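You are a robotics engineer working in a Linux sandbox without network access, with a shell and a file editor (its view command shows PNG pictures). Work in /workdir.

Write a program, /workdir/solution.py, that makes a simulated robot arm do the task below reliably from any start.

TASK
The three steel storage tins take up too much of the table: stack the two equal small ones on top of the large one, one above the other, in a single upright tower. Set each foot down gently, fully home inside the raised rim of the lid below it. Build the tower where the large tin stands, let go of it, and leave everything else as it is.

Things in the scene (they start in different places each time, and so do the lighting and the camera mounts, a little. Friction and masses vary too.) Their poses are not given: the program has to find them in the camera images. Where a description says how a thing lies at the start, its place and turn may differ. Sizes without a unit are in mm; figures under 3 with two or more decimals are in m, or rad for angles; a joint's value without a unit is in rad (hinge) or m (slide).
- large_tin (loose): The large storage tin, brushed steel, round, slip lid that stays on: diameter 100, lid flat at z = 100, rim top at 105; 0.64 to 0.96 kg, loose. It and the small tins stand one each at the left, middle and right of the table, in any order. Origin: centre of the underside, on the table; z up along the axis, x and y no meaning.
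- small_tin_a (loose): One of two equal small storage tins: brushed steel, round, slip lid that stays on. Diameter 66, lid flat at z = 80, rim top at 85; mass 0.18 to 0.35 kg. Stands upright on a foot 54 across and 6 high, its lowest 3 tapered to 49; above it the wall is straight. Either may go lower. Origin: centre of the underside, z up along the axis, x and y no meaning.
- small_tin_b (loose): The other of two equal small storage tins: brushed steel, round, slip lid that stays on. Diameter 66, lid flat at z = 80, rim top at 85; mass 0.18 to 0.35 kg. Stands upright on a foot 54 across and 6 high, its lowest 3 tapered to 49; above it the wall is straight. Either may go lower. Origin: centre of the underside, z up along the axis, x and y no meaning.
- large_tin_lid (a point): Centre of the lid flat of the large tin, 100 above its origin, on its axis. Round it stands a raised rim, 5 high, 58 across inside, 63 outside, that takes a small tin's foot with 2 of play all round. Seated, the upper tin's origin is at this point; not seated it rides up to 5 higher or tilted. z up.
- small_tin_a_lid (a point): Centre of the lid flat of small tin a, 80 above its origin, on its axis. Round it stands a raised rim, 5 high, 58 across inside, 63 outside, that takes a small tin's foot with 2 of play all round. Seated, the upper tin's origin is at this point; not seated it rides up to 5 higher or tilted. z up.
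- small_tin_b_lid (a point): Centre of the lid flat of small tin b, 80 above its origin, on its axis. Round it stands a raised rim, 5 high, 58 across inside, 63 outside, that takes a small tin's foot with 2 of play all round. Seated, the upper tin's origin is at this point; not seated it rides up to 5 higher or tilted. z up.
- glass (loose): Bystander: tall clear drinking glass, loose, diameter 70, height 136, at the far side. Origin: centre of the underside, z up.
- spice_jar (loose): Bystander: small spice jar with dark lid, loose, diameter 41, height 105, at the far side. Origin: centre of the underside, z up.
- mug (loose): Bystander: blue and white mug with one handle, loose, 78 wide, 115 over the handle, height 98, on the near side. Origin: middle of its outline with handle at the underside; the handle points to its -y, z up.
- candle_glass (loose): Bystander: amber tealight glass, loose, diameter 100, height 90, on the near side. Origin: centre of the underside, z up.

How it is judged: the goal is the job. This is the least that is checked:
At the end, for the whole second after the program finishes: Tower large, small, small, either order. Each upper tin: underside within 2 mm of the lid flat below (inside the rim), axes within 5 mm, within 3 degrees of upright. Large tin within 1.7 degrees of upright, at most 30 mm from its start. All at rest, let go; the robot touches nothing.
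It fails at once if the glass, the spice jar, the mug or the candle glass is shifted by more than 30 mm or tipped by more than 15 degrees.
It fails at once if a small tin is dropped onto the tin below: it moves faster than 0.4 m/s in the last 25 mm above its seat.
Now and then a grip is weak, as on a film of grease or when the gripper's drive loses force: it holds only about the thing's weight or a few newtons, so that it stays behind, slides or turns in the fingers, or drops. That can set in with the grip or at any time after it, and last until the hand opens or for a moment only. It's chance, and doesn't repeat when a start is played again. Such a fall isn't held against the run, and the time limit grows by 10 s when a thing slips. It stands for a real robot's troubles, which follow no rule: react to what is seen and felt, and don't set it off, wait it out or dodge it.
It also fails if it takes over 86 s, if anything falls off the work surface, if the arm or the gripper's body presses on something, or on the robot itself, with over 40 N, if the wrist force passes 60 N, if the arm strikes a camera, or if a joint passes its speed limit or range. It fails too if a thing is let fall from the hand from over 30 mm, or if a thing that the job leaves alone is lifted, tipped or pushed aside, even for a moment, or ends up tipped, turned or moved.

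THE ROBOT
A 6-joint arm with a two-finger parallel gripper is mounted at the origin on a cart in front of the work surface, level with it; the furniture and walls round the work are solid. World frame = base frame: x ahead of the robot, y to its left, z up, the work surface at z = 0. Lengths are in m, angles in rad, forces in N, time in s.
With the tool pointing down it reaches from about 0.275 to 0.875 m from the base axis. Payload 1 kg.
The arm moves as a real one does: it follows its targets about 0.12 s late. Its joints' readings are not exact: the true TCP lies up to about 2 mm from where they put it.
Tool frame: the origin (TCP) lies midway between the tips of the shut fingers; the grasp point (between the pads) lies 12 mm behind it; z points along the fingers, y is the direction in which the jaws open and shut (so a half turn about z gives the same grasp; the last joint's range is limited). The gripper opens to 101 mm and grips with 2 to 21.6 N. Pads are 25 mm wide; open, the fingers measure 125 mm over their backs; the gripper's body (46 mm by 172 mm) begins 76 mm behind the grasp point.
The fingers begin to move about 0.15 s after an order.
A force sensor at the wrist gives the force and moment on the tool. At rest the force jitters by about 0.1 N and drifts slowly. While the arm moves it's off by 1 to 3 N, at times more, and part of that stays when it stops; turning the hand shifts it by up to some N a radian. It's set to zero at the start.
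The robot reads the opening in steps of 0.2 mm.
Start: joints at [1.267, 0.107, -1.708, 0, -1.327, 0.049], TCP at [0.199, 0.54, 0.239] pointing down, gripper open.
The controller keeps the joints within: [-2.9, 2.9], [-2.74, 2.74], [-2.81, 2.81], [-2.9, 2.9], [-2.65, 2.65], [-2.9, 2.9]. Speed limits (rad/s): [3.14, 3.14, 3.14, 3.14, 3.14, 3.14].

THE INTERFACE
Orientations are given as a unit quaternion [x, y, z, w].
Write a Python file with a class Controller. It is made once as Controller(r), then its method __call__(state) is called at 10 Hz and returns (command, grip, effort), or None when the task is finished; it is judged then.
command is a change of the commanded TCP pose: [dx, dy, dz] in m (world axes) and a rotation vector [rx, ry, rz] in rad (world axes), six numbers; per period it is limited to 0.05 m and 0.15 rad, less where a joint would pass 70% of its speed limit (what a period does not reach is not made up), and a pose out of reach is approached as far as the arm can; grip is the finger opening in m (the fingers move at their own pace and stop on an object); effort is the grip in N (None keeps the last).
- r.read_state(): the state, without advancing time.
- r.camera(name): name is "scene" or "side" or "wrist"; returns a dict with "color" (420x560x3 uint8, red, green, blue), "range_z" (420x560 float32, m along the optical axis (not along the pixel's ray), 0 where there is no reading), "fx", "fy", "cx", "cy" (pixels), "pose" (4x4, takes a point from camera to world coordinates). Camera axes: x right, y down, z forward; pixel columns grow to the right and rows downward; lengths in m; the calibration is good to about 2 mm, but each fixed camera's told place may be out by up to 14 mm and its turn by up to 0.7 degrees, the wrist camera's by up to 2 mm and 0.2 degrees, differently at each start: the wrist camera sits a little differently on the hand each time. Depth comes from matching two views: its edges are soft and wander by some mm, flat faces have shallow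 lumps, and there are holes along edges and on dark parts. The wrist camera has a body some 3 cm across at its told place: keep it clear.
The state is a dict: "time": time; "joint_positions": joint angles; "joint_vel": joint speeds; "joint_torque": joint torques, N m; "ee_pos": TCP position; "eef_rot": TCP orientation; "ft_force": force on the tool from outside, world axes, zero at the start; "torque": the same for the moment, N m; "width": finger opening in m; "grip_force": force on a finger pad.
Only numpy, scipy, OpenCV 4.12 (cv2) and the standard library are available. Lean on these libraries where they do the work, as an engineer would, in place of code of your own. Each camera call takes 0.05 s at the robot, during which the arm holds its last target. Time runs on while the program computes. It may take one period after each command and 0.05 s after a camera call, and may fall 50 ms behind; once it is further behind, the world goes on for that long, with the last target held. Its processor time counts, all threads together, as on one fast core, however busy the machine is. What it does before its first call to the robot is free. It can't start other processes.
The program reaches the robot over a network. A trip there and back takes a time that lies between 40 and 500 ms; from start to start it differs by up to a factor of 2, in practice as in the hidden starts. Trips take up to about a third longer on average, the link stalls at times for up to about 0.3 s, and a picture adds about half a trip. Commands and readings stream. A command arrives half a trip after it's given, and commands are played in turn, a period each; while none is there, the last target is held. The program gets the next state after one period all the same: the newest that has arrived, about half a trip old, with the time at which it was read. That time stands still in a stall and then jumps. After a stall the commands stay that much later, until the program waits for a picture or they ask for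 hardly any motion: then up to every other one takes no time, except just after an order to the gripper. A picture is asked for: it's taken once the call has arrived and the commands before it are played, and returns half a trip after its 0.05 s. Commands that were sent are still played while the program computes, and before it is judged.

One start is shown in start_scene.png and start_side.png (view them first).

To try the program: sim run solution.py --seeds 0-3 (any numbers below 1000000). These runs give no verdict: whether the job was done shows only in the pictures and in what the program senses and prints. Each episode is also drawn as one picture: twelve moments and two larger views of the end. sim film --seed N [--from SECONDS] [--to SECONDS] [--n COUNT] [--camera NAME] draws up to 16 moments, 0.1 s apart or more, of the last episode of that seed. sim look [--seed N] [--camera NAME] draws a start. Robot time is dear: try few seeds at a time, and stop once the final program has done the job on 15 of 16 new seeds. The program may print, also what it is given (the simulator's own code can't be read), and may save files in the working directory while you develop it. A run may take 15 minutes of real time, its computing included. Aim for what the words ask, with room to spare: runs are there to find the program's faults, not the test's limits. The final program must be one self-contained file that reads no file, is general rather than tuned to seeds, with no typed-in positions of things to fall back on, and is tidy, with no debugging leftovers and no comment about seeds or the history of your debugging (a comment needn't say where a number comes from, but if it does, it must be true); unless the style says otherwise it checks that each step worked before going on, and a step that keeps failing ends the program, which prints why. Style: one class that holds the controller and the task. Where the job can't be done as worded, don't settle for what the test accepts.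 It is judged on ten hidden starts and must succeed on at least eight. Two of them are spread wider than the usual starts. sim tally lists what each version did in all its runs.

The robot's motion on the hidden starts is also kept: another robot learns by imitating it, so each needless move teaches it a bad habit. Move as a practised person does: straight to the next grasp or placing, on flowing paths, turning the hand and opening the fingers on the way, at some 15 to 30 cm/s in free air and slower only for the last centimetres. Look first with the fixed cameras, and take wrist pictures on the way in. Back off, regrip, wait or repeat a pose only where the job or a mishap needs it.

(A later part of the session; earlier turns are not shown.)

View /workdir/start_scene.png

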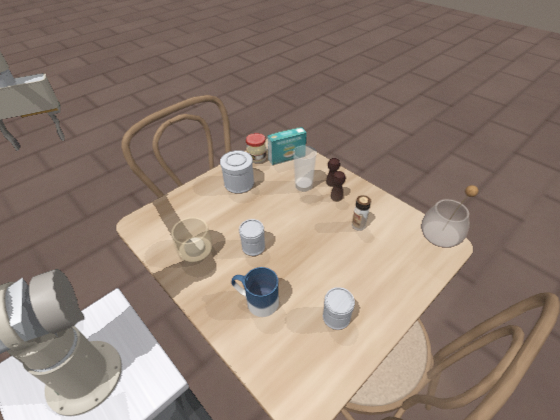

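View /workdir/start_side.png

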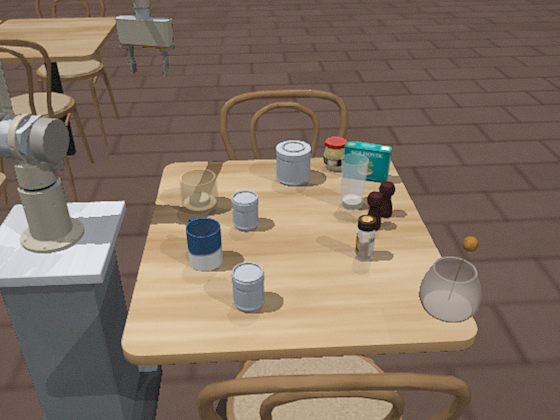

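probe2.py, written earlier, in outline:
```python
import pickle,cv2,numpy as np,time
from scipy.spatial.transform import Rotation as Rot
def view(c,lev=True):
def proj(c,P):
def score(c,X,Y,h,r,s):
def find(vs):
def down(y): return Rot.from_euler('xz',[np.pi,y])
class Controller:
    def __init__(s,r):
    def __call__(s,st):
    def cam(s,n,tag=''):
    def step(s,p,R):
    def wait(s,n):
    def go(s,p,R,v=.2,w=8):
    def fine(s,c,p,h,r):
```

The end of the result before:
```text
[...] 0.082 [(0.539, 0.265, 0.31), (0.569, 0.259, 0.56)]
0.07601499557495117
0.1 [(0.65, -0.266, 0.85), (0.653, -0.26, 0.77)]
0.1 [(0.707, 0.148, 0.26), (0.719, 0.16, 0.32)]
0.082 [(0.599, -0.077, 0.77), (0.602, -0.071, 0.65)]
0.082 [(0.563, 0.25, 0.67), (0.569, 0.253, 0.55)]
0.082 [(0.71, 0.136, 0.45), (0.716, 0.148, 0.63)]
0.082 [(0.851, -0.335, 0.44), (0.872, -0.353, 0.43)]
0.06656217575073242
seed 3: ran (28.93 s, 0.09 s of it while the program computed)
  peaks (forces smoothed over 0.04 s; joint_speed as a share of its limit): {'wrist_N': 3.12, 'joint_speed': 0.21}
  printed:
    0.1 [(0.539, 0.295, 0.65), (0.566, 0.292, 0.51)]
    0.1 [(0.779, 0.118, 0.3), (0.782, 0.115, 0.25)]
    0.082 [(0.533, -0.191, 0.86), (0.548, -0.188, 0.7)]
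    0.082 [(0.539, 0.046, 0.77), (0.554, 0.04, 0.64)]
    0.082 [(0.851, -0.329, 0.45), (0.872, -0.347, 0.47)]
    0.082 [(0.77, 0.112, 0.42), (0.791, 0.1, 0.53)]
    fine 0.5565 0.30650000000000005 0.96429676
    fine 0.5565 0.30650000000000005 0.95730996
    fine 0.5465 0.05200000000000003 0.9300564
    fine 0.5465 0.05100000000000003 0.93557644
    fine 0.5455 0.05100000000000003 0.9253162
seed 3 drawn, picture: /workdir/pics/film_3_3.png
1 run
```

```bash
cd /workdir; cat > v2.py <<'E'
from probe2 import *
np.set_printoptions(precision=1,suppress=True,linewidth=200)
log,pics=pickle.load(open('data/q.pkl','rb'))
for i,(st,p,q,g) in enumerate(log):
    if i%3==0 or i>len(log)-60: print('%.2f'%st['time'],p*1e3,(st['ee_pos']-p)*1e3,(Rot.from_quat(st['eef_rot'])*Rot.from_quat(q).inv()).as_rotvec()*1e3,st['ft_force'],st['torque']*100,'%.1f %.1f %.1f'%(g*1e3,st['width']*1e3,st['grip_force']))
A=[];B=[]
for n,t,c,st in pics:
    if n!='wrist':continue
    c=view(c,False);A.append(c['color'][...,::-1])
    h=cv2.applyColorMap(((c['xyz'][...,2]%.04)/.04*255).astype('uint8'),cv2.COLORMAP_TURBO);h[c['range_z']==0]=0;B.append(h)
for n,I in(('a',A),('b',B)):cv2.imwrite(f'pics/{n}.png',np.vstack([np.hstack(I[i:i+3]) for i in (0,3,6,9)]))
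E
python3 v2.py
```

View /workdir/pics/a.png

View /workdir/pics/b.png

View /workdir/pics/film_3_3.png

```text
0.00 [196.1 533.8 231. ] [0. 0. 0.] [0. 0. 0.] [0. 0. 0.] [-0.5  0.1  0.4] 101.0 100.8 0.0
0.82 [196.1 533.8 231. ] [-0.1 -0.2 -0.3] [-0.8  0.3 -0. ] [-0.1 -0.1 -0.7] [-1.   0.9 -0.2] 101.0 100.8 0.0
1.12 [197.9 532.6 231.1] [-1.9  1.1 -0.2] [-0.5  0.3  6.2] [ 0.1 -0.1 -0.5] [-1.5  2.1 -0.4] 101.0 100.8 0.0
1.42 [224.4 514.7 232.5] [-24.   18.2   0.6] [ 2.4 -1.1 83.7] [ 0.  -0.  -0.3] [-0.1  3.4 -0.2] 101.0 100.8 0.0
1.69 [278.  478.6 235.4] [-50.6  42.    5.2] [ 11.2  -7.4 183. ] [1.  0.7 0.8] [-0.3  2.6  0.6] 101.0 100.8 0.0
2.02 [348.9 430.8 239.2] [-65.5  52.1   4.3] [  8.4  -8.6 233.7] [-0.8  1.2  0.7] [-1.4  1.9  0.3] 101.0 100.8 0.0
2.30 [424.5 379.8 243.2] [-75.   57.    2.9] [  3.6  -8.7 263.7] [ 1.6 -1.  -0.7] [-3.2  4.9  0.2] 101.0 100.8 0.0
2.61 [491.  335.  246.7] [-64.1  49.7   3.7] [  0.8 -10.8 226.6] [ 0.2 -0.5 -1.9] [-3.2  2.1  0.2] 101.0 100.8 0.0
2.92 [536.4 304.4 249.1] [-40.3  33.2   4.3] [ -2.1 -11.2 144.7] [-0.1 -0.8 -1.1] [-2.8  1.3 -0.5] 101.0 100.8 0.0
3.21 [552.5 293.5 250. ] [-14.2  16.    5.6] [ -2.8 -12.3  56.8] [-0.2 -1.5 -0.5] [-3.1 -1.4 -1.6] 101.0 100.8 0.0
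3.48 [552.5 293.5 250. ] [1.5 6.3 7. ] [ -2.2 -13.3   4. ] [ 0.2 -0.5 -0.3] [-3.3  1.2 -0.3] 101.0 100.8 0.0
3.78 [552.5 293.5 250. ] [2.2 6.2 7.5] [ -1.7 -13.8   1.4] [-0.3 -0.6 -0.3] [-1.2  2.8 -0.6] 101.0 100.8 0.0
4.40 [552.9 294.7 243.3] [ 2.2  4.5 14.1] [ -1.9 -14.    0.6] [-0.1 -0.5 -0.2] [-2.1  2.1 -0.8] 101.0 100.8 0.0
4.69 [556.1 305.3 186.7] [ 2.3 -3.3 62.3] [  1.8 -21.8  -0.6] [ 0.5 -0.8  1.7] [-4.1  0.2 -1.1] 101.0 100.8 0.0
5.00 [556.5 306.5 180. ] [0.7 3.6 9.5] [-5.5 -7.4  0.2] [-0.3 -0.9 -1.8] [-2.5  4.5 -0.2] 101.0 100.8 0.0
5.28 [556.5 306.5 180. ] [2.6 5.7 7.5] [ -2.1 -14.    0.6] [-0.1 -0.7 -0.7] [-2.6  4.2 -0.6] 101.0 100.8 0.0
5.62 [556.5 306.5 180. ] [2.8 5.8 7.7] [ -1.7 -14.6   0.6] [ 0.1 -0.6 -0.7] [-2.3  2.5 -0.5] 101.0 100.8 0.0
6.19 [555.4 277.8 180. ] [ 3.8 34.2  8.2] [ -0.8 -15.6   1.8] [ 0.1 -0.3 -0.1] [ 1.3  2.2 -0.2] 101.0 100.8 0.0
6.48 [552.6 204.1 180. ] [ 5.2 73.6  7.9] [ -1.4 -14.8   1.9] [-0.1 -0.3  0.2] [ 1.7  2.3 -0.3] 101.0 100.8 0.0
6.80 [549.3 117.6 180. ] [ 6.5 85.2  8.7] [ -0.1 -17.1   0.7] [ 1.   0.8 -1.1] [ 8.9 -2.2 -0.3] 101.0 100.8 0.0
7.10 [547.  56. 180.] [ 5.2 61.9  9.2] [ -2.3 -16.7  -1. ] [ 1.3 -0.2 -0.7] [-4.7  2.1 -1.1] 101.0 100.8 0.0
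7.68 [546.5  43.  180. ] [2.6 6.2 8. ] [ -1.5 -15.1   0.8] [-0.3 -0.6 -0.2] [-2.4  2.4 -0.8] 101.0 100.8 0.0
7.97 [546.5  43.  180. ] [2.6 6.1 7.8] [ -1.6 -14.7   1.2] [-0.  -0.4 -0.6] [-2.   2.6  0. ] 101.0 100.8 0.0
8.59 [546.5  43.8 175.2] [ 2.6  5.1 12.2] [ -1.6 -14.2   0.7] [-0.  -0.7 -0.6] [-2.1  2.6 -0.1] 101.0 100.8 0.0
8.89 [546.5  50.2 134.8] [ 3.9 -0.4 44.1] [ -1.6 -17.9  -0.2] [ 0.5 -1.   0.1] [-2.6  1.5 -0.4] 101.0 100.8 0.0
9.16 [546.5  51.  130. ] [ 0.9  4.5 11.2] [-2.2 -8.7  0.5] [ 0.3 -0.5 -0.9] [-0.8  3.  -0.6] 101.0 100.8 0.0
9.50 [546.5  51.  130. ] [2.1 5.7 6.9] [ -2.1 -12.7   0.7] [-0.3 -0.9 -0.5] [-1.7  5.1 -0.4] 101.0 100.8 0.0
9.79 [546.5  51.  130. ] [2.6 5.7 7.4] [ -2.  -14.2   0.7] [-0.3 -0.5 -0.3] [-1.9  3.2 -0.3] 101.0 100.8 0.0
10.33 [545.8  49.8 109.9] [ 3.5  6.9 27.6] [ -2.3 -17.7   0.9] [-0.1 -0.9 -0.4] [-2.1  1.9  0.1] 101.0 100.8 0.0
10.68 [544.1  47.2  66.2] [ 4.5  8.8 49.6] [ -2.5 -21.2   1.7] [-0.8 -0.7 -1. ] [-1.4  3.7 -0.3] 101.0 100.8 0.0
10.97 [543.   45.4  34.9] [ 3.3  7.6 36.7] [ -2.7 -16.9   1. ] [ 0.5 -0.9 -0.4] [-1.9  2.  -0.8] 101.0 100.8 0.0
11.28 [542.9  45.3  32.6] [2.2 5.8 9.8] [ -2.1 -12.9   0.5] [-0.2 -0.5 -1.2] [-2.4  1.4 -0.7] 101.0 100.8 0.0
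11.56 [542.9  45.3  32.6] [3.1 5.8 8. ] [ -1.7 -15.2   0.7] [-0.3 -0.6 -0.6] [-1.8  0.9 -0.7] 101.0 100.8 0.0
11.86 [542.9  45.3  32.6] [2.8 5.8 7.8] [ -1.7 -14.8   0.7] [-0.1 -0.7 -0.7] [-2.1  1.7 -1. ] 101.0 100.8 0.0
12.47 [542.9  45.3  32.6] [2.6 5.8 7.5] [ -1.8 -14.3   0.8] [-0.2 -0.9 -0.4] [-1.9  1.9 -0.9] 40.0 100.5 0.0
12.76 [542.9  45.3  32.6] [2.6 5.6 7.5] [ -2.  -14.2   1.5] [-0.3 -0.4 -0.4] [-8.2  2.   3.4] 40.0 65.6 21.0
13.07 [542.9  45.3  32.6] [2.6 5.7 7.5] [ -1.9 -14.2   0.8] [-0.3 -0.4 -0.5] [-0.3  1.9 -0.2] 40.0 65.8 17.3
13.38 [542.9  45.3  32.6] [2.6 5.7 7.5] [ -1.9 -14.2   0.8] [-0.2 -0.7 -0.1] [-1.1  3.1  0.3] 40.0 65.8 17.2
13.94 [542.9  45.3  78.9] [  0.4   5.5 -38. ] [-2.1 -9.   0.4] [-0.1 -0.5 -2.8] [ 0.7 -4.1  0.5] 40.0 65.8 17.2
14.23 [542.9  45.3 160.6] [  0.8   5.7 -69.8] [-1.9 -9.6 -1.6] [-0.6 -1.6 -1.6] [-3.   5.6 -8.4] 40.0 54.6 0.0
14.53 [542.9  45.3 182.6] [  3.9   6.  -15.3] [ -0.8 -19.9   0.7] [ 0.2  0.4 -0. ] [-2.6  1.4 -0.5] 40.0 40.0 0.0
14.84 [542.9  45.3 182.6] [1.7 5.8 6.8] [ -1.5 -13.    0.6] [-0.8 -1.2 -0.9] [-2.5  4.  -0.4] 40.0 40.0 0.0
14.93 [542.9  45.3 182.6] [2.4 5.7 7.3] [ -1.7 -14.3   0.6] [-0.1 -0.8 -0.1] [-1.8 -0.3 -0.5] 40.0 40.0 0.0
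15.77 [541.2  59.9 181.7] [ 4.2 -8.9  8.2] [ -1.8 -14.    0.5] [ 0.2 -0.6 -0.4] [-2.3  1.6 -0.2] 40.0 40.0 0.0
16.06 [533.5 127.7 177.7] [ 10.3 -57.1  11.7] [ -2.3 -15.1  -1. ] [-1.4 -1.4 -1.4] [-6.8  0.6 -0.5] 40.0 40.0 0.0
16.37 [523.3 218.3 172.4] [ 12.4 -80.9  12.4] [ -1.9 -13.5   0.8] [-0.9 -1.3  0.3] [-0.8  2.3 -0.4] 40.0 40.0 0.0
16.67 [515.6 286.1 168.4] [  9.8 -59.4  10.7] [ -2.2 -12.9   2.3] [-0.4 -1.4  0.7] [-0.4  2.4 -0.1] 40.0 40.0 0.0
16.98 [513.9 300.8 167.6] [ 3.1 -5.8  6.9] [ -2.2 -12.4   3.4] [-0.4 -0.4 -0.6] [2.1 2.4 0.2] 40.0 40.0 0.0
17.27 [513.9 300.8 167.6] [2.7 5.3 7.4] [ -2.2 -13.9   0.2] [ 0.2 -1.  -0.8] [-3.2  0.9 -0.5] 40.0 40.0 0.0
17.57 [513.9 300.8 167.6] [2.6 5.4 7.3] [ -2.1 -13.8   0.1] [-0.2 -0.5 -0.4] [-1.2  1.2  0.2] 40.0 40.0 0.0
18.18 [527.7 300.8 165.8] [-11.3   5.8   9.2] [ -2.  -14.    0.7] [ 0.2 -0.5 -0.4] [-2.4  1.5 -0.6] 40.0 40.0 0.0
18.47 [553.9 300.8 162.6] [-22.9   6.6  11. ] [ -1.3 -14.9   1.9] [-0.8 -0.  -0.4] [-2.2  3.5 -0.8] 40.0 40.0 0.0
18.75 [553.9 300.8 162.6] [1.6 5.3 6.4] [ -2.9 -13.1  -0.3] [ 0.1 -0.5 -0.9] [-2.3 -1.5 -0.3] 40.0 40.0 0.0
19.07 [553.9 300.8 162.6] [2.5 5.7 7.1] [ -2.3 -13.5   0.8] [ 0.  -0.5 -0.6] [-1.7  1.6  0. ] 40.0 40.0 0.0
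19.65 [553.9 300.8 160.9] [2.6 5.8 9.2] [ -1.9 -14.1   0.7] [ 0.1 -0.7 -0.2] [-1.9  1.7  0.3] 40.0 40.0 0.0
19.97 [554.  300.8 146.5] [ 3.7  6.4 23.1] [  0.4 -18.    0.6] [-0.6 -0.6  0.5] [-1.7  0.3 -0.9] 40.0 40.0 0.0
20.26 [554.  300.8 144.8] [2.1 5.5 8.9] [ -2.6 -12.6   0.6] [-0.  -0.9 -0.8] [-2.1  1.6 -0.7] 40.0 40.0 0.0
20.57 [554.  300.8 144.8] [2.6 5.8 7.4] [ -1.8 -14.1   0.6] [ 0.2 -0.6 -0.4] [-2.9  2.1  0.3] 40.0 40.0 0.0
20.66 [554.  300.8 144.8] [2.6 5.8 7.5] [ -1.8 -14.2   0.6] [-0.1 -0.8 -0.6] [-2.2  1.1  0.7] 40.0 40.0 0.0
20.77 [554.  300.8 144.8] [2.7 5.9 7.6] [ -1.6 -14.4   0.7] [-0.4 -0.6 -0.6] [-1.6  1.8 -0.4] 40.0 40.0 0.0
20.87 [554.  300.8 144.8] [2.6 5.7 7.4] [ -1.8 -13.9   0.5] [ 0.1 -0.6 -0.4] [-2.6  2.1  0.7] 40.0 40.0 0.0
20.96 [554.  300.8 143.3] [2.7 5.8 9.1] [ -1.6 -14.3   0.6] [-0.  -0.5 -0.2] [-1.6  1.6 -0.7] 40.0 40.0 0.0
21.07 [554.  300.8 141.8] [ 2.6  5.8 10.4] [ -1.8 -14.    0.6] [-0.1 -0.5 -0.3] [-2.2  1.7 -1.4] 40.0 40.0 0.0
21.16 [554.  300.8 140.3] [ 2.8  5.9 11.9] [ -1.4 -14.7   0.6] [ 0.1 -0.6 -0.3] [-2.5  1.2 -0.4] 40.0 40.0 0.0
21.26 [554.  300.8 138.8] [ 3.   6.  12.7] [ -1.  -15.4   0.6] [-0.1 -0.3 -0.2] [-1.4  0.3 -0.9] 40.0 40.0 0.0
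21.35 [554.  300.8 137.3] [ 2.6  5.8 12.2] [ -1.7 -14.2   0.6] [-0.2 -0.4 -0.7] [-2.5  1.3 -0.4] 40.0 40.0 0.0
21.47 [554.  300.8 135.8] [ 2.6  5.7 11.7] [ -1.9 -14.    0.6] [ 0.  -0.2 -0.3] [-2.5  0.9 -0.4] 40.0 40.0 0.0
21.56 [554.  300.8 134.3] [ 2.6  5.8 12. ] [ -1.7 -14.2   0.6] [-0.2 -0.3 -0.1] [-1.5  1.7  0.1] 40.0 40.0 0.0
21.66 [554.  300.8 132.8] [ 2.6  5.8 12. ] [ -1.8 -14.2   0.6] [-0.3 -0.8 -0.1] [-2.3  0.9 -0.1] 40.0 40.0 0.0
21.77 [554.  300.8 131.3] [ 2.6  5.7 11.8] [ -1.8 -14.1   0.6] [ 0.2 -0.5  0. ] [-2.1  2.3 -0.4] 40.0 40.0 0.0
21.87 [554.  300.8 129.8] [ 2.6  5.8 11.8] [ -1.8 -14.2   0.6] [ 0.2 -0.8 -0.3] [-1.5  1.8 -0.7] 40.0 40.0 0.0
21.98 [554.  300.8 128.3] [ 2.6  5.8 11.7] [ -1.8 -14.1   0.7] [-0.  -0.5 -0.4] [-1.6  1.3 -0.3] 40.0 40.0 0.0
22.05 [554.  300.8 126.8] [ 2.6  5.8 12.1] [ -1.8 -14.1   0.7] [ 0.3 -0.4 -0.7] [-1.9  1.8 -0.9] 40.0 40.0 0.0
22.15 [554.  300.8 125.3] [ 2.6  5.8 12.1] [ -1.8 -14.1   0.6] [ 0.1 -0.9 -0.5] [-2.3  1.4  0. ] 40.0 40.0 0.0
22.27 [554.  300.8 123.8] [ 2.6  5.8 11.8] [ -1.8 -14.1   0.6] [-0.3 -0.3 -0.1] [-0.8  1.5 -0.8] 40.0 40.0 0.0
22.35 [554.  300.8 122.3] [ 2.6  5.8 12.1] [ -1.8 -14.2   0.6] [-0.4 -0.1  0. ] [-2.2  1.1 -0.6] 40.0 40.0 0.0
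22.46 [554.  300.8 120.8] [ 2.6  5.8 12. ] [ -1.8 -14.2   0.6] [-0.5 -0.2  0. ] [-2.2  1.5 -0.2] 40.0 40.0 0.0
22.56 [554.  300.8 119.3] [ 2.6  5.8 12. ] [ -1.8 -14.2   0.6] [ 0.1 -0.6 -0.2] [-1.6  1.2 -0.1] 40.0 40.0 0.0
22.67 [554.  300.8 117.8] [ 2.6  5.7 11.8] [ -1.8 -14.1   0.6] [ 0.1 -0.6  0.1] [-2.1  1.9 -0.6] 40.0 40.0 0.0
22.77 [554.  300.8 116.3] [ 2.6  5.8 11.8] [ -1.8 -14.1   0.6] [ 0.3 -0.3 -0.5] [-1.5  0.9 -0.9] 40.0 40.0 0.0
22.83 [554.  300.8 114.8] [ 2.6  5.7 12.3] [ -1.8 -14.2   0.6] [ 0.1 -0.7 -0.4] [-1.8  1.6 -1.2] 40.0 40.0 0.0
22.97 [554.  300.8 113.3] [ 2.6  5.8 11.8] [ -1.8 -14.2   0.6] [ 0.3 -0.6 -0.1] [-2.   1.3  0.1] 40.0 40.0 0.0
23.05 [554.  300.8 111.8] [ 2.6  5.8 12.1] [ -1.8 -14.2   0.6] [ 0.2 -0.7 -0.3] [-1.9  0.8 -0.2] 40.0 40.0 0.0
23.17 [554.  300.8 110.3] [ 2.6  5.8 11.8] [ -1.8 -14.1   0.7] [ 0.1 -0.6 -0.3] [-1.1  0.9 -0.1] 40.0 40.0 0.0
23.26 [554.  300.8 108.8] [ 2.6  5.8 12. ] [ -1.8 -14.2   0.7] [ 0.1 -0.4 -0.1] [-2.   0.3 -0.9] 40.0 40.0 0.0
23.36 [554.  300.8 107.3] [ 2.6  5.8 11.9] [ -1.8 -14.2   0.7] [ 0.5 -0.8 -0.2] [-1.7  1.  -0.5] 40.0 40.0 0.0
23.48 [554.  300.8 107.3] [ 2.6  5.8 10.2] [ -1.8 -14.2   0.7] [ 0.2 -0.5 -0.4] [-2.1  1.6  0.3] 40.0 40.0 0.0
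23.57 [554.  300.8 107.3] [2.6 5.8 8.8] [ -1.8 -14.2   0.7] [ 0.3 -0.3 -0.4] [-1.3  1.7 -1.2] 40.0 40.0 0.0
23.66 [554.  300.8 107.3] [2.4 5.8 7.6] [ -2.  -13.8   0.7] [ 0.3 -0.5 -0.2] [-2.5  1.5 -0.8] 40.0 40.0 0.0
23.76 [554.  300.8 107.3] [2.4 5.7 7.3] [ -2.1 -13.7   0.7] [ 0.2 -0.3 -0.5] [-1.8  2.  -0.2] 40.0 40.0 0.0
23.87 [554.  300.8 107.3] [2.6 5.8 7.5] [ -1.7 -14.3   0.7] [ 0.2 -0.3  0. ] [-1.9  1.1 -0.4] 40.0 40.0 0.0
23.97 [554.  300.8 107.3] [2.4 5.7 7.2] [ -2.  -13.7   0.7] [ 0.1 -0.5 -0.3] [-2.   1.6 -0. ] 40.0 40.0 0.0
24.05 [554.  300.8 107.3] [2.6 5.8 7.5] [ -1.8 -14.2   0.7] [ 0.4 -0.4 -0. ] [-1.3  0.6 -0.4] 40.0 40.0 0.0
24.16 [554.  300.8 107.3] [2.5 5.8 7.4] [ -1.9 -14.    0.8] [ 0.1 -0.7 -0.5] [-2.1  1.2 -0.5] 40.0 40.0 0.0
24.57 [554.  300.8 107.3] [2.6 5.8 7.5] [ -1.8 -14.2   0.7] [-0.  -0.4 -0.2] [-1.6  0.3 -1. ] 101.0 40.0 0.0
24.66 [554.  300.8 107.3] [2.5 5.8 7.4] [ -2.  -14.    0.7] [-0.2 -0.4 -0.2] [-1.7  1.8  0.3] 101.0 40.0 0.0
24.77 [554.  300.8 107.3] [2.5 5.8 7.4] [ -1.9 -14.1   0.8] [ 0.1 -0.5 -0.4] [-2.   1.5 -0.8] 101.0 40.0 0.0
24.86 [554.  300.8 107.3] [2.6 5.8 7.4] [ -1.9 -14.2   0.7] [ 0.1 -0.4 -0.5] [-2.1  1.6  0.9] 101.0 47.7 0.0
24.96 [554.  300.8 107.3] [2.5 5.8 7.3] [ -2.  -14.    0.8] [-0.1 -0.6 -0.3] [-2.2  2.2 -0.1] 101.0 61.4 0.0
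25.07 [554.  300.8 107.3] [2.5 5.8 7.4] [ -1.8 -14.1   0.8] [ 0.1 -0.4 -0.4] [-2.3  1.6  0.2] 101.0 77.9 0.0
25.18 [554.  300.8 107.3] [2.5 5.8 7.3] [ -2.  -13.9   0.7] [-0.2 -0.3 -0.5] [-2.2  1.7 -0. ] 101.0 92.2 0.0
25.27 [554.  300.8 107.3] [2.6 5.8 7.4] [ -1.8 -14.1   0.7] [ 0.1 -0.3 -0.3] [-1.4  1.9  0.2] 101.0 99.7 0.0
25.36 [554.  300.8 107.3] [2.5 5.8 7.4] [ -1.9 -14.1   0.8] [ 0.3 -0.4 -0.4] [-2.2  1.3 -0.4] 101.0 100.5 0.0
25.48 [554.  300.8 107.3] [2.5 5.8 7.4] [ -1.9 -14.    0.8] [ 0.1 -0.5 -0.2] [-1.8  1.7  0. ] 101.0 100.8 0.0
25.57 [554.  300.8 115.9] [ 2.6  5.8 -1.2] [ -1.9 -14.2   0.8] [ 0.  -0.2 -0.4] [-1.2  1.4 -0.2] 101.0 100.8 0.0
25.68 [554.  300.8 138.4] [  2.5   5.8 -23.8] [ -2.  -13.9   0.8] [ 0.1 -0.5 -0.3] [-2.1  1.5 -0.6] 101.0 100.8 0.0
25.77 [554.  300.8 166.2] [  0.8   4.8 -50.4] [-4.6 -9.1  0.7] [-0.3 -0.4 -0.7] [-2.2  1.9 -0.6] 101.0 100.8 0.0
25.88 [554.  300.8 188.7] [ -0.7   3.9 -59.6] [-7.3 -4.4  0.5] [-0.6 -1.1 -1.1] [-2.9  3.5 -0.5] 101.0 100.8 0.0
25.98 [554.  300.8 197.3] [  1.7   5.3 -43. ] [ -3.6 -11.2   0.8] [ 0.1 -1.1 -1.7] [-1.4  1.1 -0.1] 101.0 100.8 0.0
26.07 [554.  300.8 197.3] [  3.9   6.5 -18.8] [  0.2 -18.5   1. ] [-0.1  0.5 -0.6] [ 0.2 -2.9  0.5] 101.0 100.8 0.0
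26.17 [554.  300.8 197.3] [ 3.3  6.1 -0.9] [ -0.2 -17.6   0.9] [ 1.  -0.5  0.8] [-2.8  3.7 -0.5] 101.0 100.8 0.0
26.27 [554.  300.8 197.3] [3.9 6.5 8.9] [  1.1 -19.9   0.9] [ 0.3 -0.2  0.9] [-1.6  1.3 -0.1] 101.0 100.8 0.0
26.38 [554.  300.8 197.3] [2.2 5.5 6.8] [ -2.2 -13.5   0.7] [ 0.5 -1.2 -0.9] [-2.7  1.6 -0.5] 101.0 100.8 0.0
26.45 [554.  300.8 197.3] [2.1 5.5 6.3] [ -2.8 -12.6   0.8] [ 0.4 -0.3 -0.8] [-1.4  0.6 -0.2] 101.0 100.8 0.0
26.57 [554.  300.8 197.3] [2.5 5.7 7.4] [ -2.  -14.3   0.9] [-0.1 -0.6  0.1] [-2.   0.8 -0.5] 101.0 100.8 0.0
26.68 [554.  300.8 197.3] [1.9 5.4 6.2] [ -3.2 -11.9   0.8] [-0.1 -0.6 -0.9] [-3.   2.7 -0.8] 101.0 100.8 0.0
26.78 [554.  300.8 197.3] [2.4 5.7 7.4] [ -2.2 -13.9   0.9] [ 0.2 -0.4 -0.1] [-1.8  0.4 -0.6] 101.0 100.8 0.0
```

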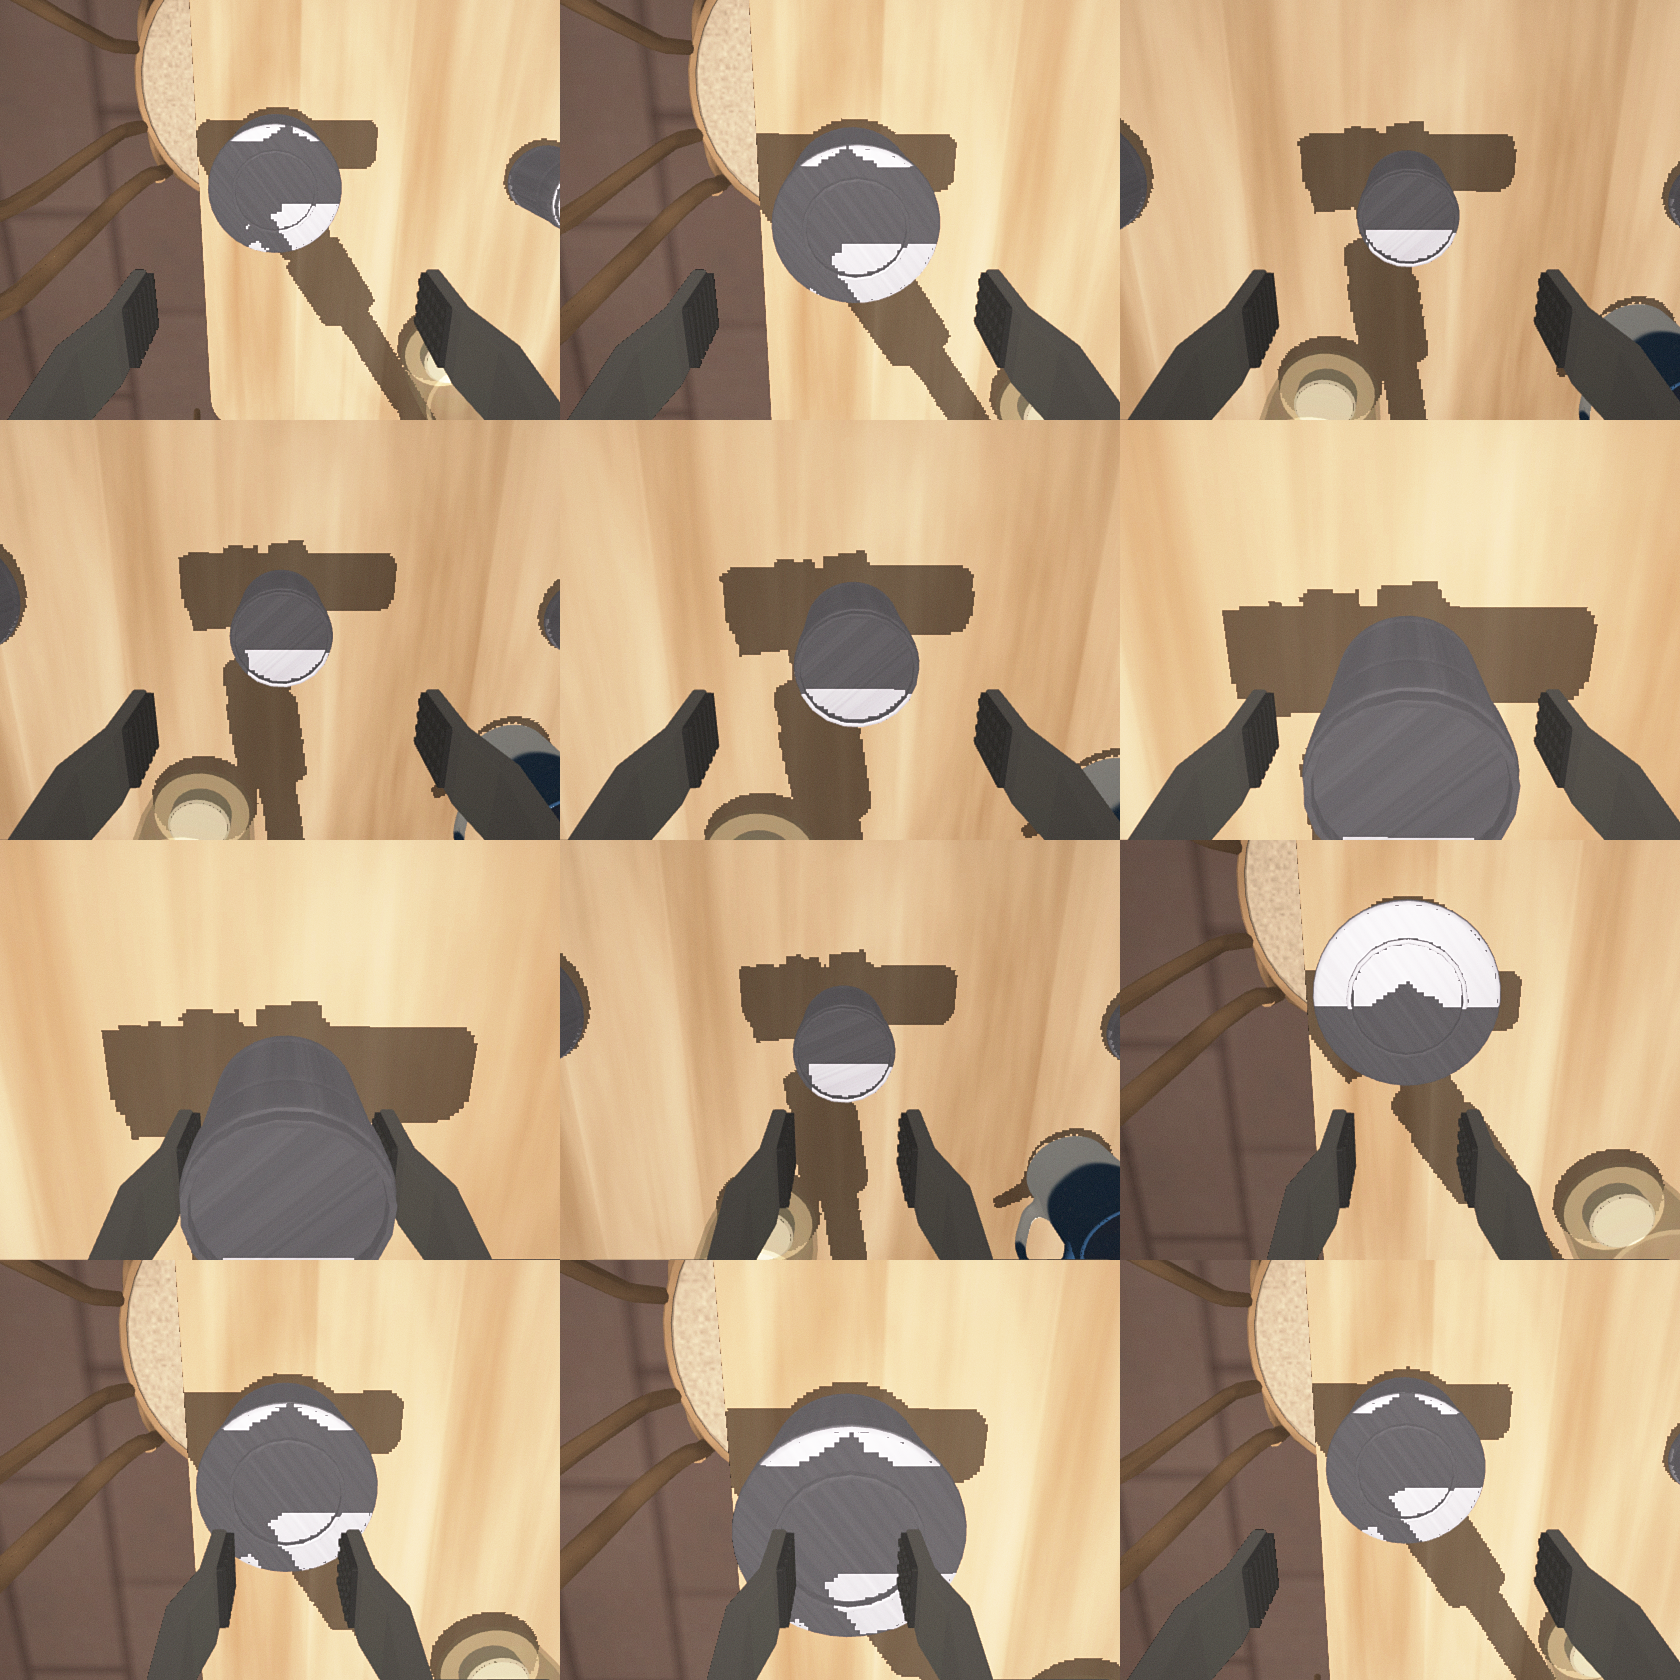

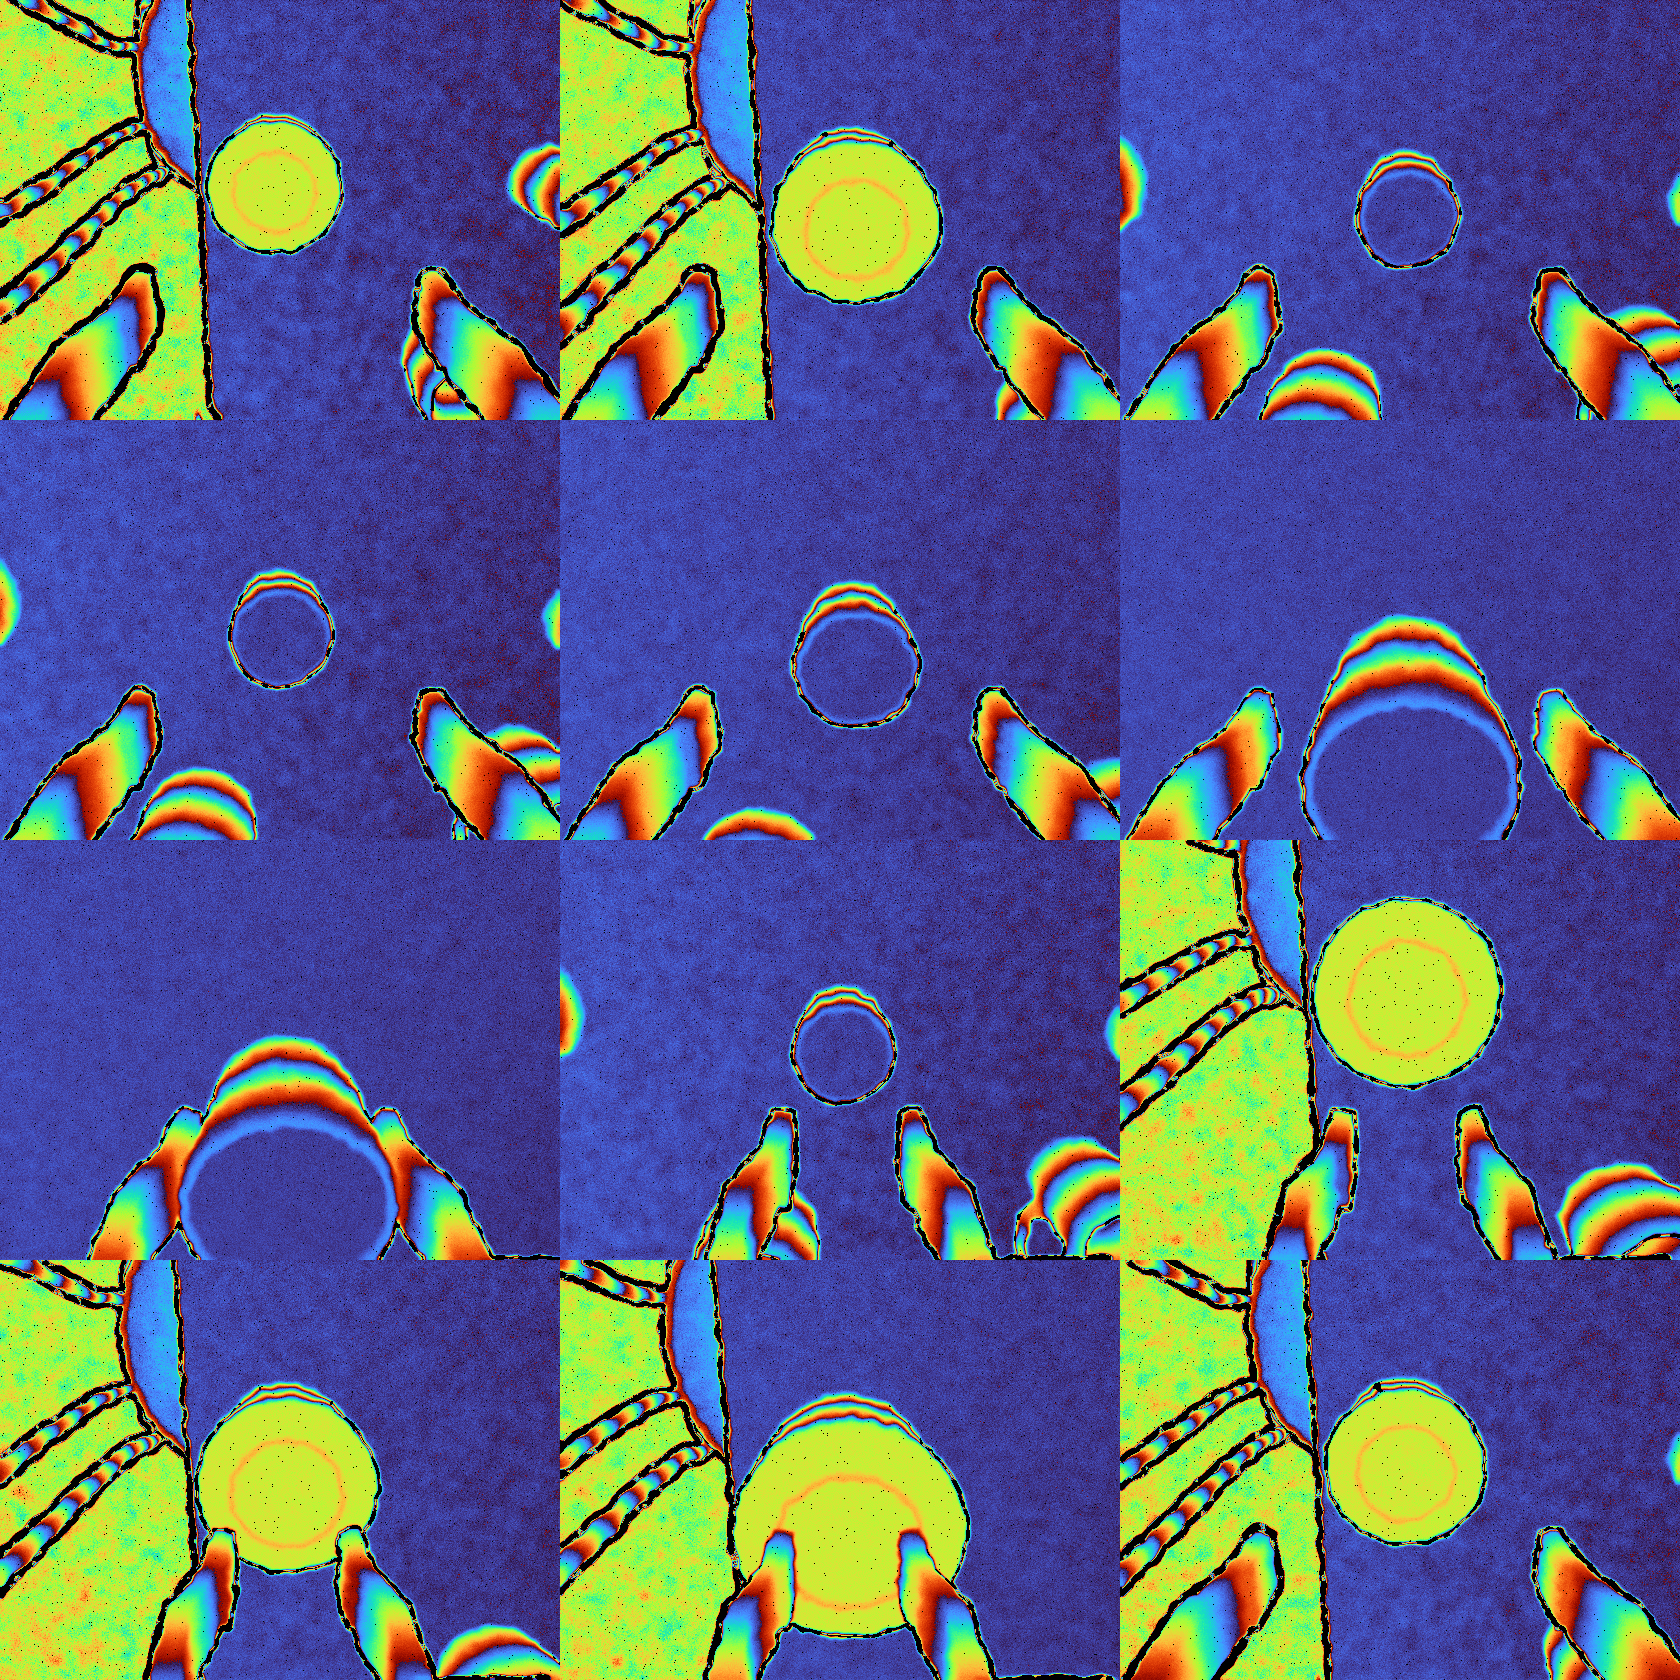

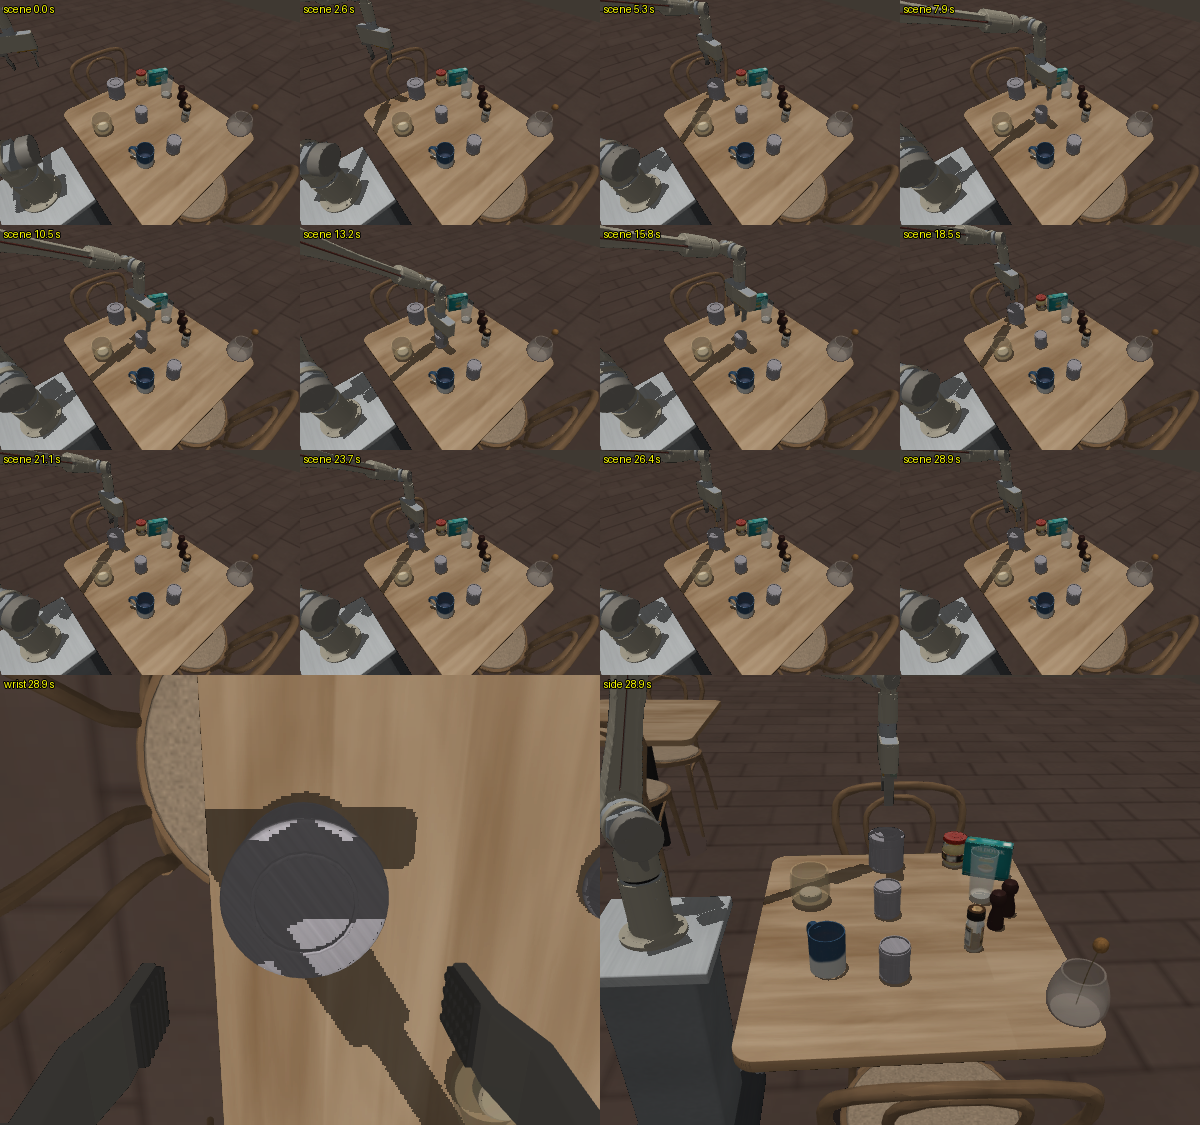

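```bash
cd /workdir; cat > v3.py <<'E'
from probe2 import *
from scipy.optimize import least_squares
np.set_printoptions(precision=2,suppress=True,linewidth=200)
log,pics=pickle.load(open('data/q.pkl','rb'))
for n,t,c,st in pics:
    if n!='wrist':continue
    T=np.eye(4);T[:3,:3]=Rot.from_quat(st['eef_rot']).as_matrix();T[:3,3]=st['ee_pos'];M=np.linalg.inv(T)@c['pose']
    c=view(c,False);g=np.array([.5455,.051,.08] if t in('a','open','shut','up') else [.5565,.3065,.1])
    P=c['xyz'][c['range_z']>0]-g;P=P[(np.hypot(P[:,0],P[:,1])<.04)&(abs(P[:,2])<.012)]
    F=P[np.hypot(P[:,0],P[:,1])<.023];p=np.linalg.lstsq(np.c_[F[:,:2],np.ones(len(F))],F[:,2],rcond=None)[0]
    h=P[:,2]-P[:,:2]@p[:2]-p[2];k=(h>.0015)&(h<.007);Q=P[k]
    r=least_squares(lambda x:(np.hypot(*(Q[:,:2]-x[:2]).T)-x[2]),[0,0,.03],loss='soft_l1',f_scale=.001).x
    H=Q[Q[:,0]>0];r2=least_squares(lambda x:(np.hypot(*(H[:,:2]-x[:2]).T)-.03),[0,0],loss='soft_l1',f_scale=.001).x
    print(t,M[:3,3]*1e3,Rot.from_matrix(M[:3,:3]).as_rotvec()*1e3,'plane',p*1e3,'ring',r*1e3,'half',r2*1e3,len(Q),st['joint_positions'])
E
python3 v3.py
```

```text
L [  83.9    -2.25 -148.11] [-249.79 -249.07 1556.63] plane [0.71 7.75 2.59] ring [-1.12 -0.18 30.23] half [-0.85  0.06] 1682 [ 0.54  0.22 -1.54 -0.01 -1.37  0.54]
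L [  83.84   -2.16 -147.83] [-250.34 -249.26 1556.73] plane [-2.78  1.93  2.58] ring [-0.74 -0.34 30.05] half [-0.59 -0.47] 2504 [ 0.56  0.29 -1.6  -0.01 -1.25  0.56]
a [  84.03   -6.27 -148.88] [-249.27 -248.21 1557.79] plane [-3.08 -3.24  2.46] ring [ 0.7   0.3  29.25] half [-0.09  0.14] 1165 [ 0.14  0.08 -1.84 -0.   -1.21  0.14]
a [  83.92   -2.26 -148.08] [-249.83 -249.08 1556.62] plane [-3.9   0.08  2.45] ring [ 0.81  0.36 29.23] half [-0.04  0.33] 1113 [ 0.14  0.08 -1.84 -0.   -1.21  0.14]
a [  83.71   -2.16 -147.62] [-250.6  -249.82 1556.74] plane [2.97 9.71 2.43] ring [ 0.5   0.2  29.44] half [-0.12  0.17] 1716 [ 0.16  0.13 -1.88 -0.   -1.12  0.16]
open [  83.96   -2.2  -148.22] [-249.65 -248.94 1556.73] plane [0.91 4.23 2.41] ring [ 1.11 -0.44 29.5 ] half [ 0.51 -0.45] 4657 [ 0.14  0.26 -1.94  0.   -0.95  0.14]
shut [  83.9    -2.19 -148.07] [-249.91 -249.16 1556.73] plane [0.54 4.98 2.4 ] ring [-0.22  0.23 30.89] half [0.72 0.23] 6326 [ 0.14  0.26 -1.94  0.   -0.95  0.14]
up [  83.87   -2.17 -147.99] [-250.   -249.18 1556.7 ] plane [-2.76  3.64  2.45] ring [-2.64  0.82 29.25] half [-3.4   0.87] 1175 [ 0.14  0.08 -1.83  0.   -1.23  0.14]
off [  83.99   -2.05 -148.1 ] [-249.83 -249.12 1556.94] plane [1.39 3.07 2.46] ring [-0.8  -0.61 29.99] half [-0.84 -0.73] 2870 [ 0.58  0.21 -1.71  0.   -1.22  0.58]
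over [  83.89   -2.28 -148.13] [-249.83 -249.06 1556.58] plane [-2.76  9.11  2.68] ring [-0.64 -0.65 30.23] half [-0.31 -0.51] 2772 [ 0.55  0.3  -1.62  0.   -1.23  0.55]
down [  83.99   -2.27 -148.34] [-249.34 -248.91 1556.67] plane [-0.74  6.37  2.73] ring [-0.16 -0.84 29.97] half [-0.17 -0.85] 3238 [ 0.55  0.35 -1.66  0.   -1.13  0.55]
after [  83.73   -2.08 -147.32] [-251.09 -249.55 1556.77] plane [-4.91  6.66  2.68] ring [-0.63 -0.3  30.05] half [-0.43 -0.31] 2069 [ 0.55  0.27 -1.58 -0.   -1.29  0.55]
```

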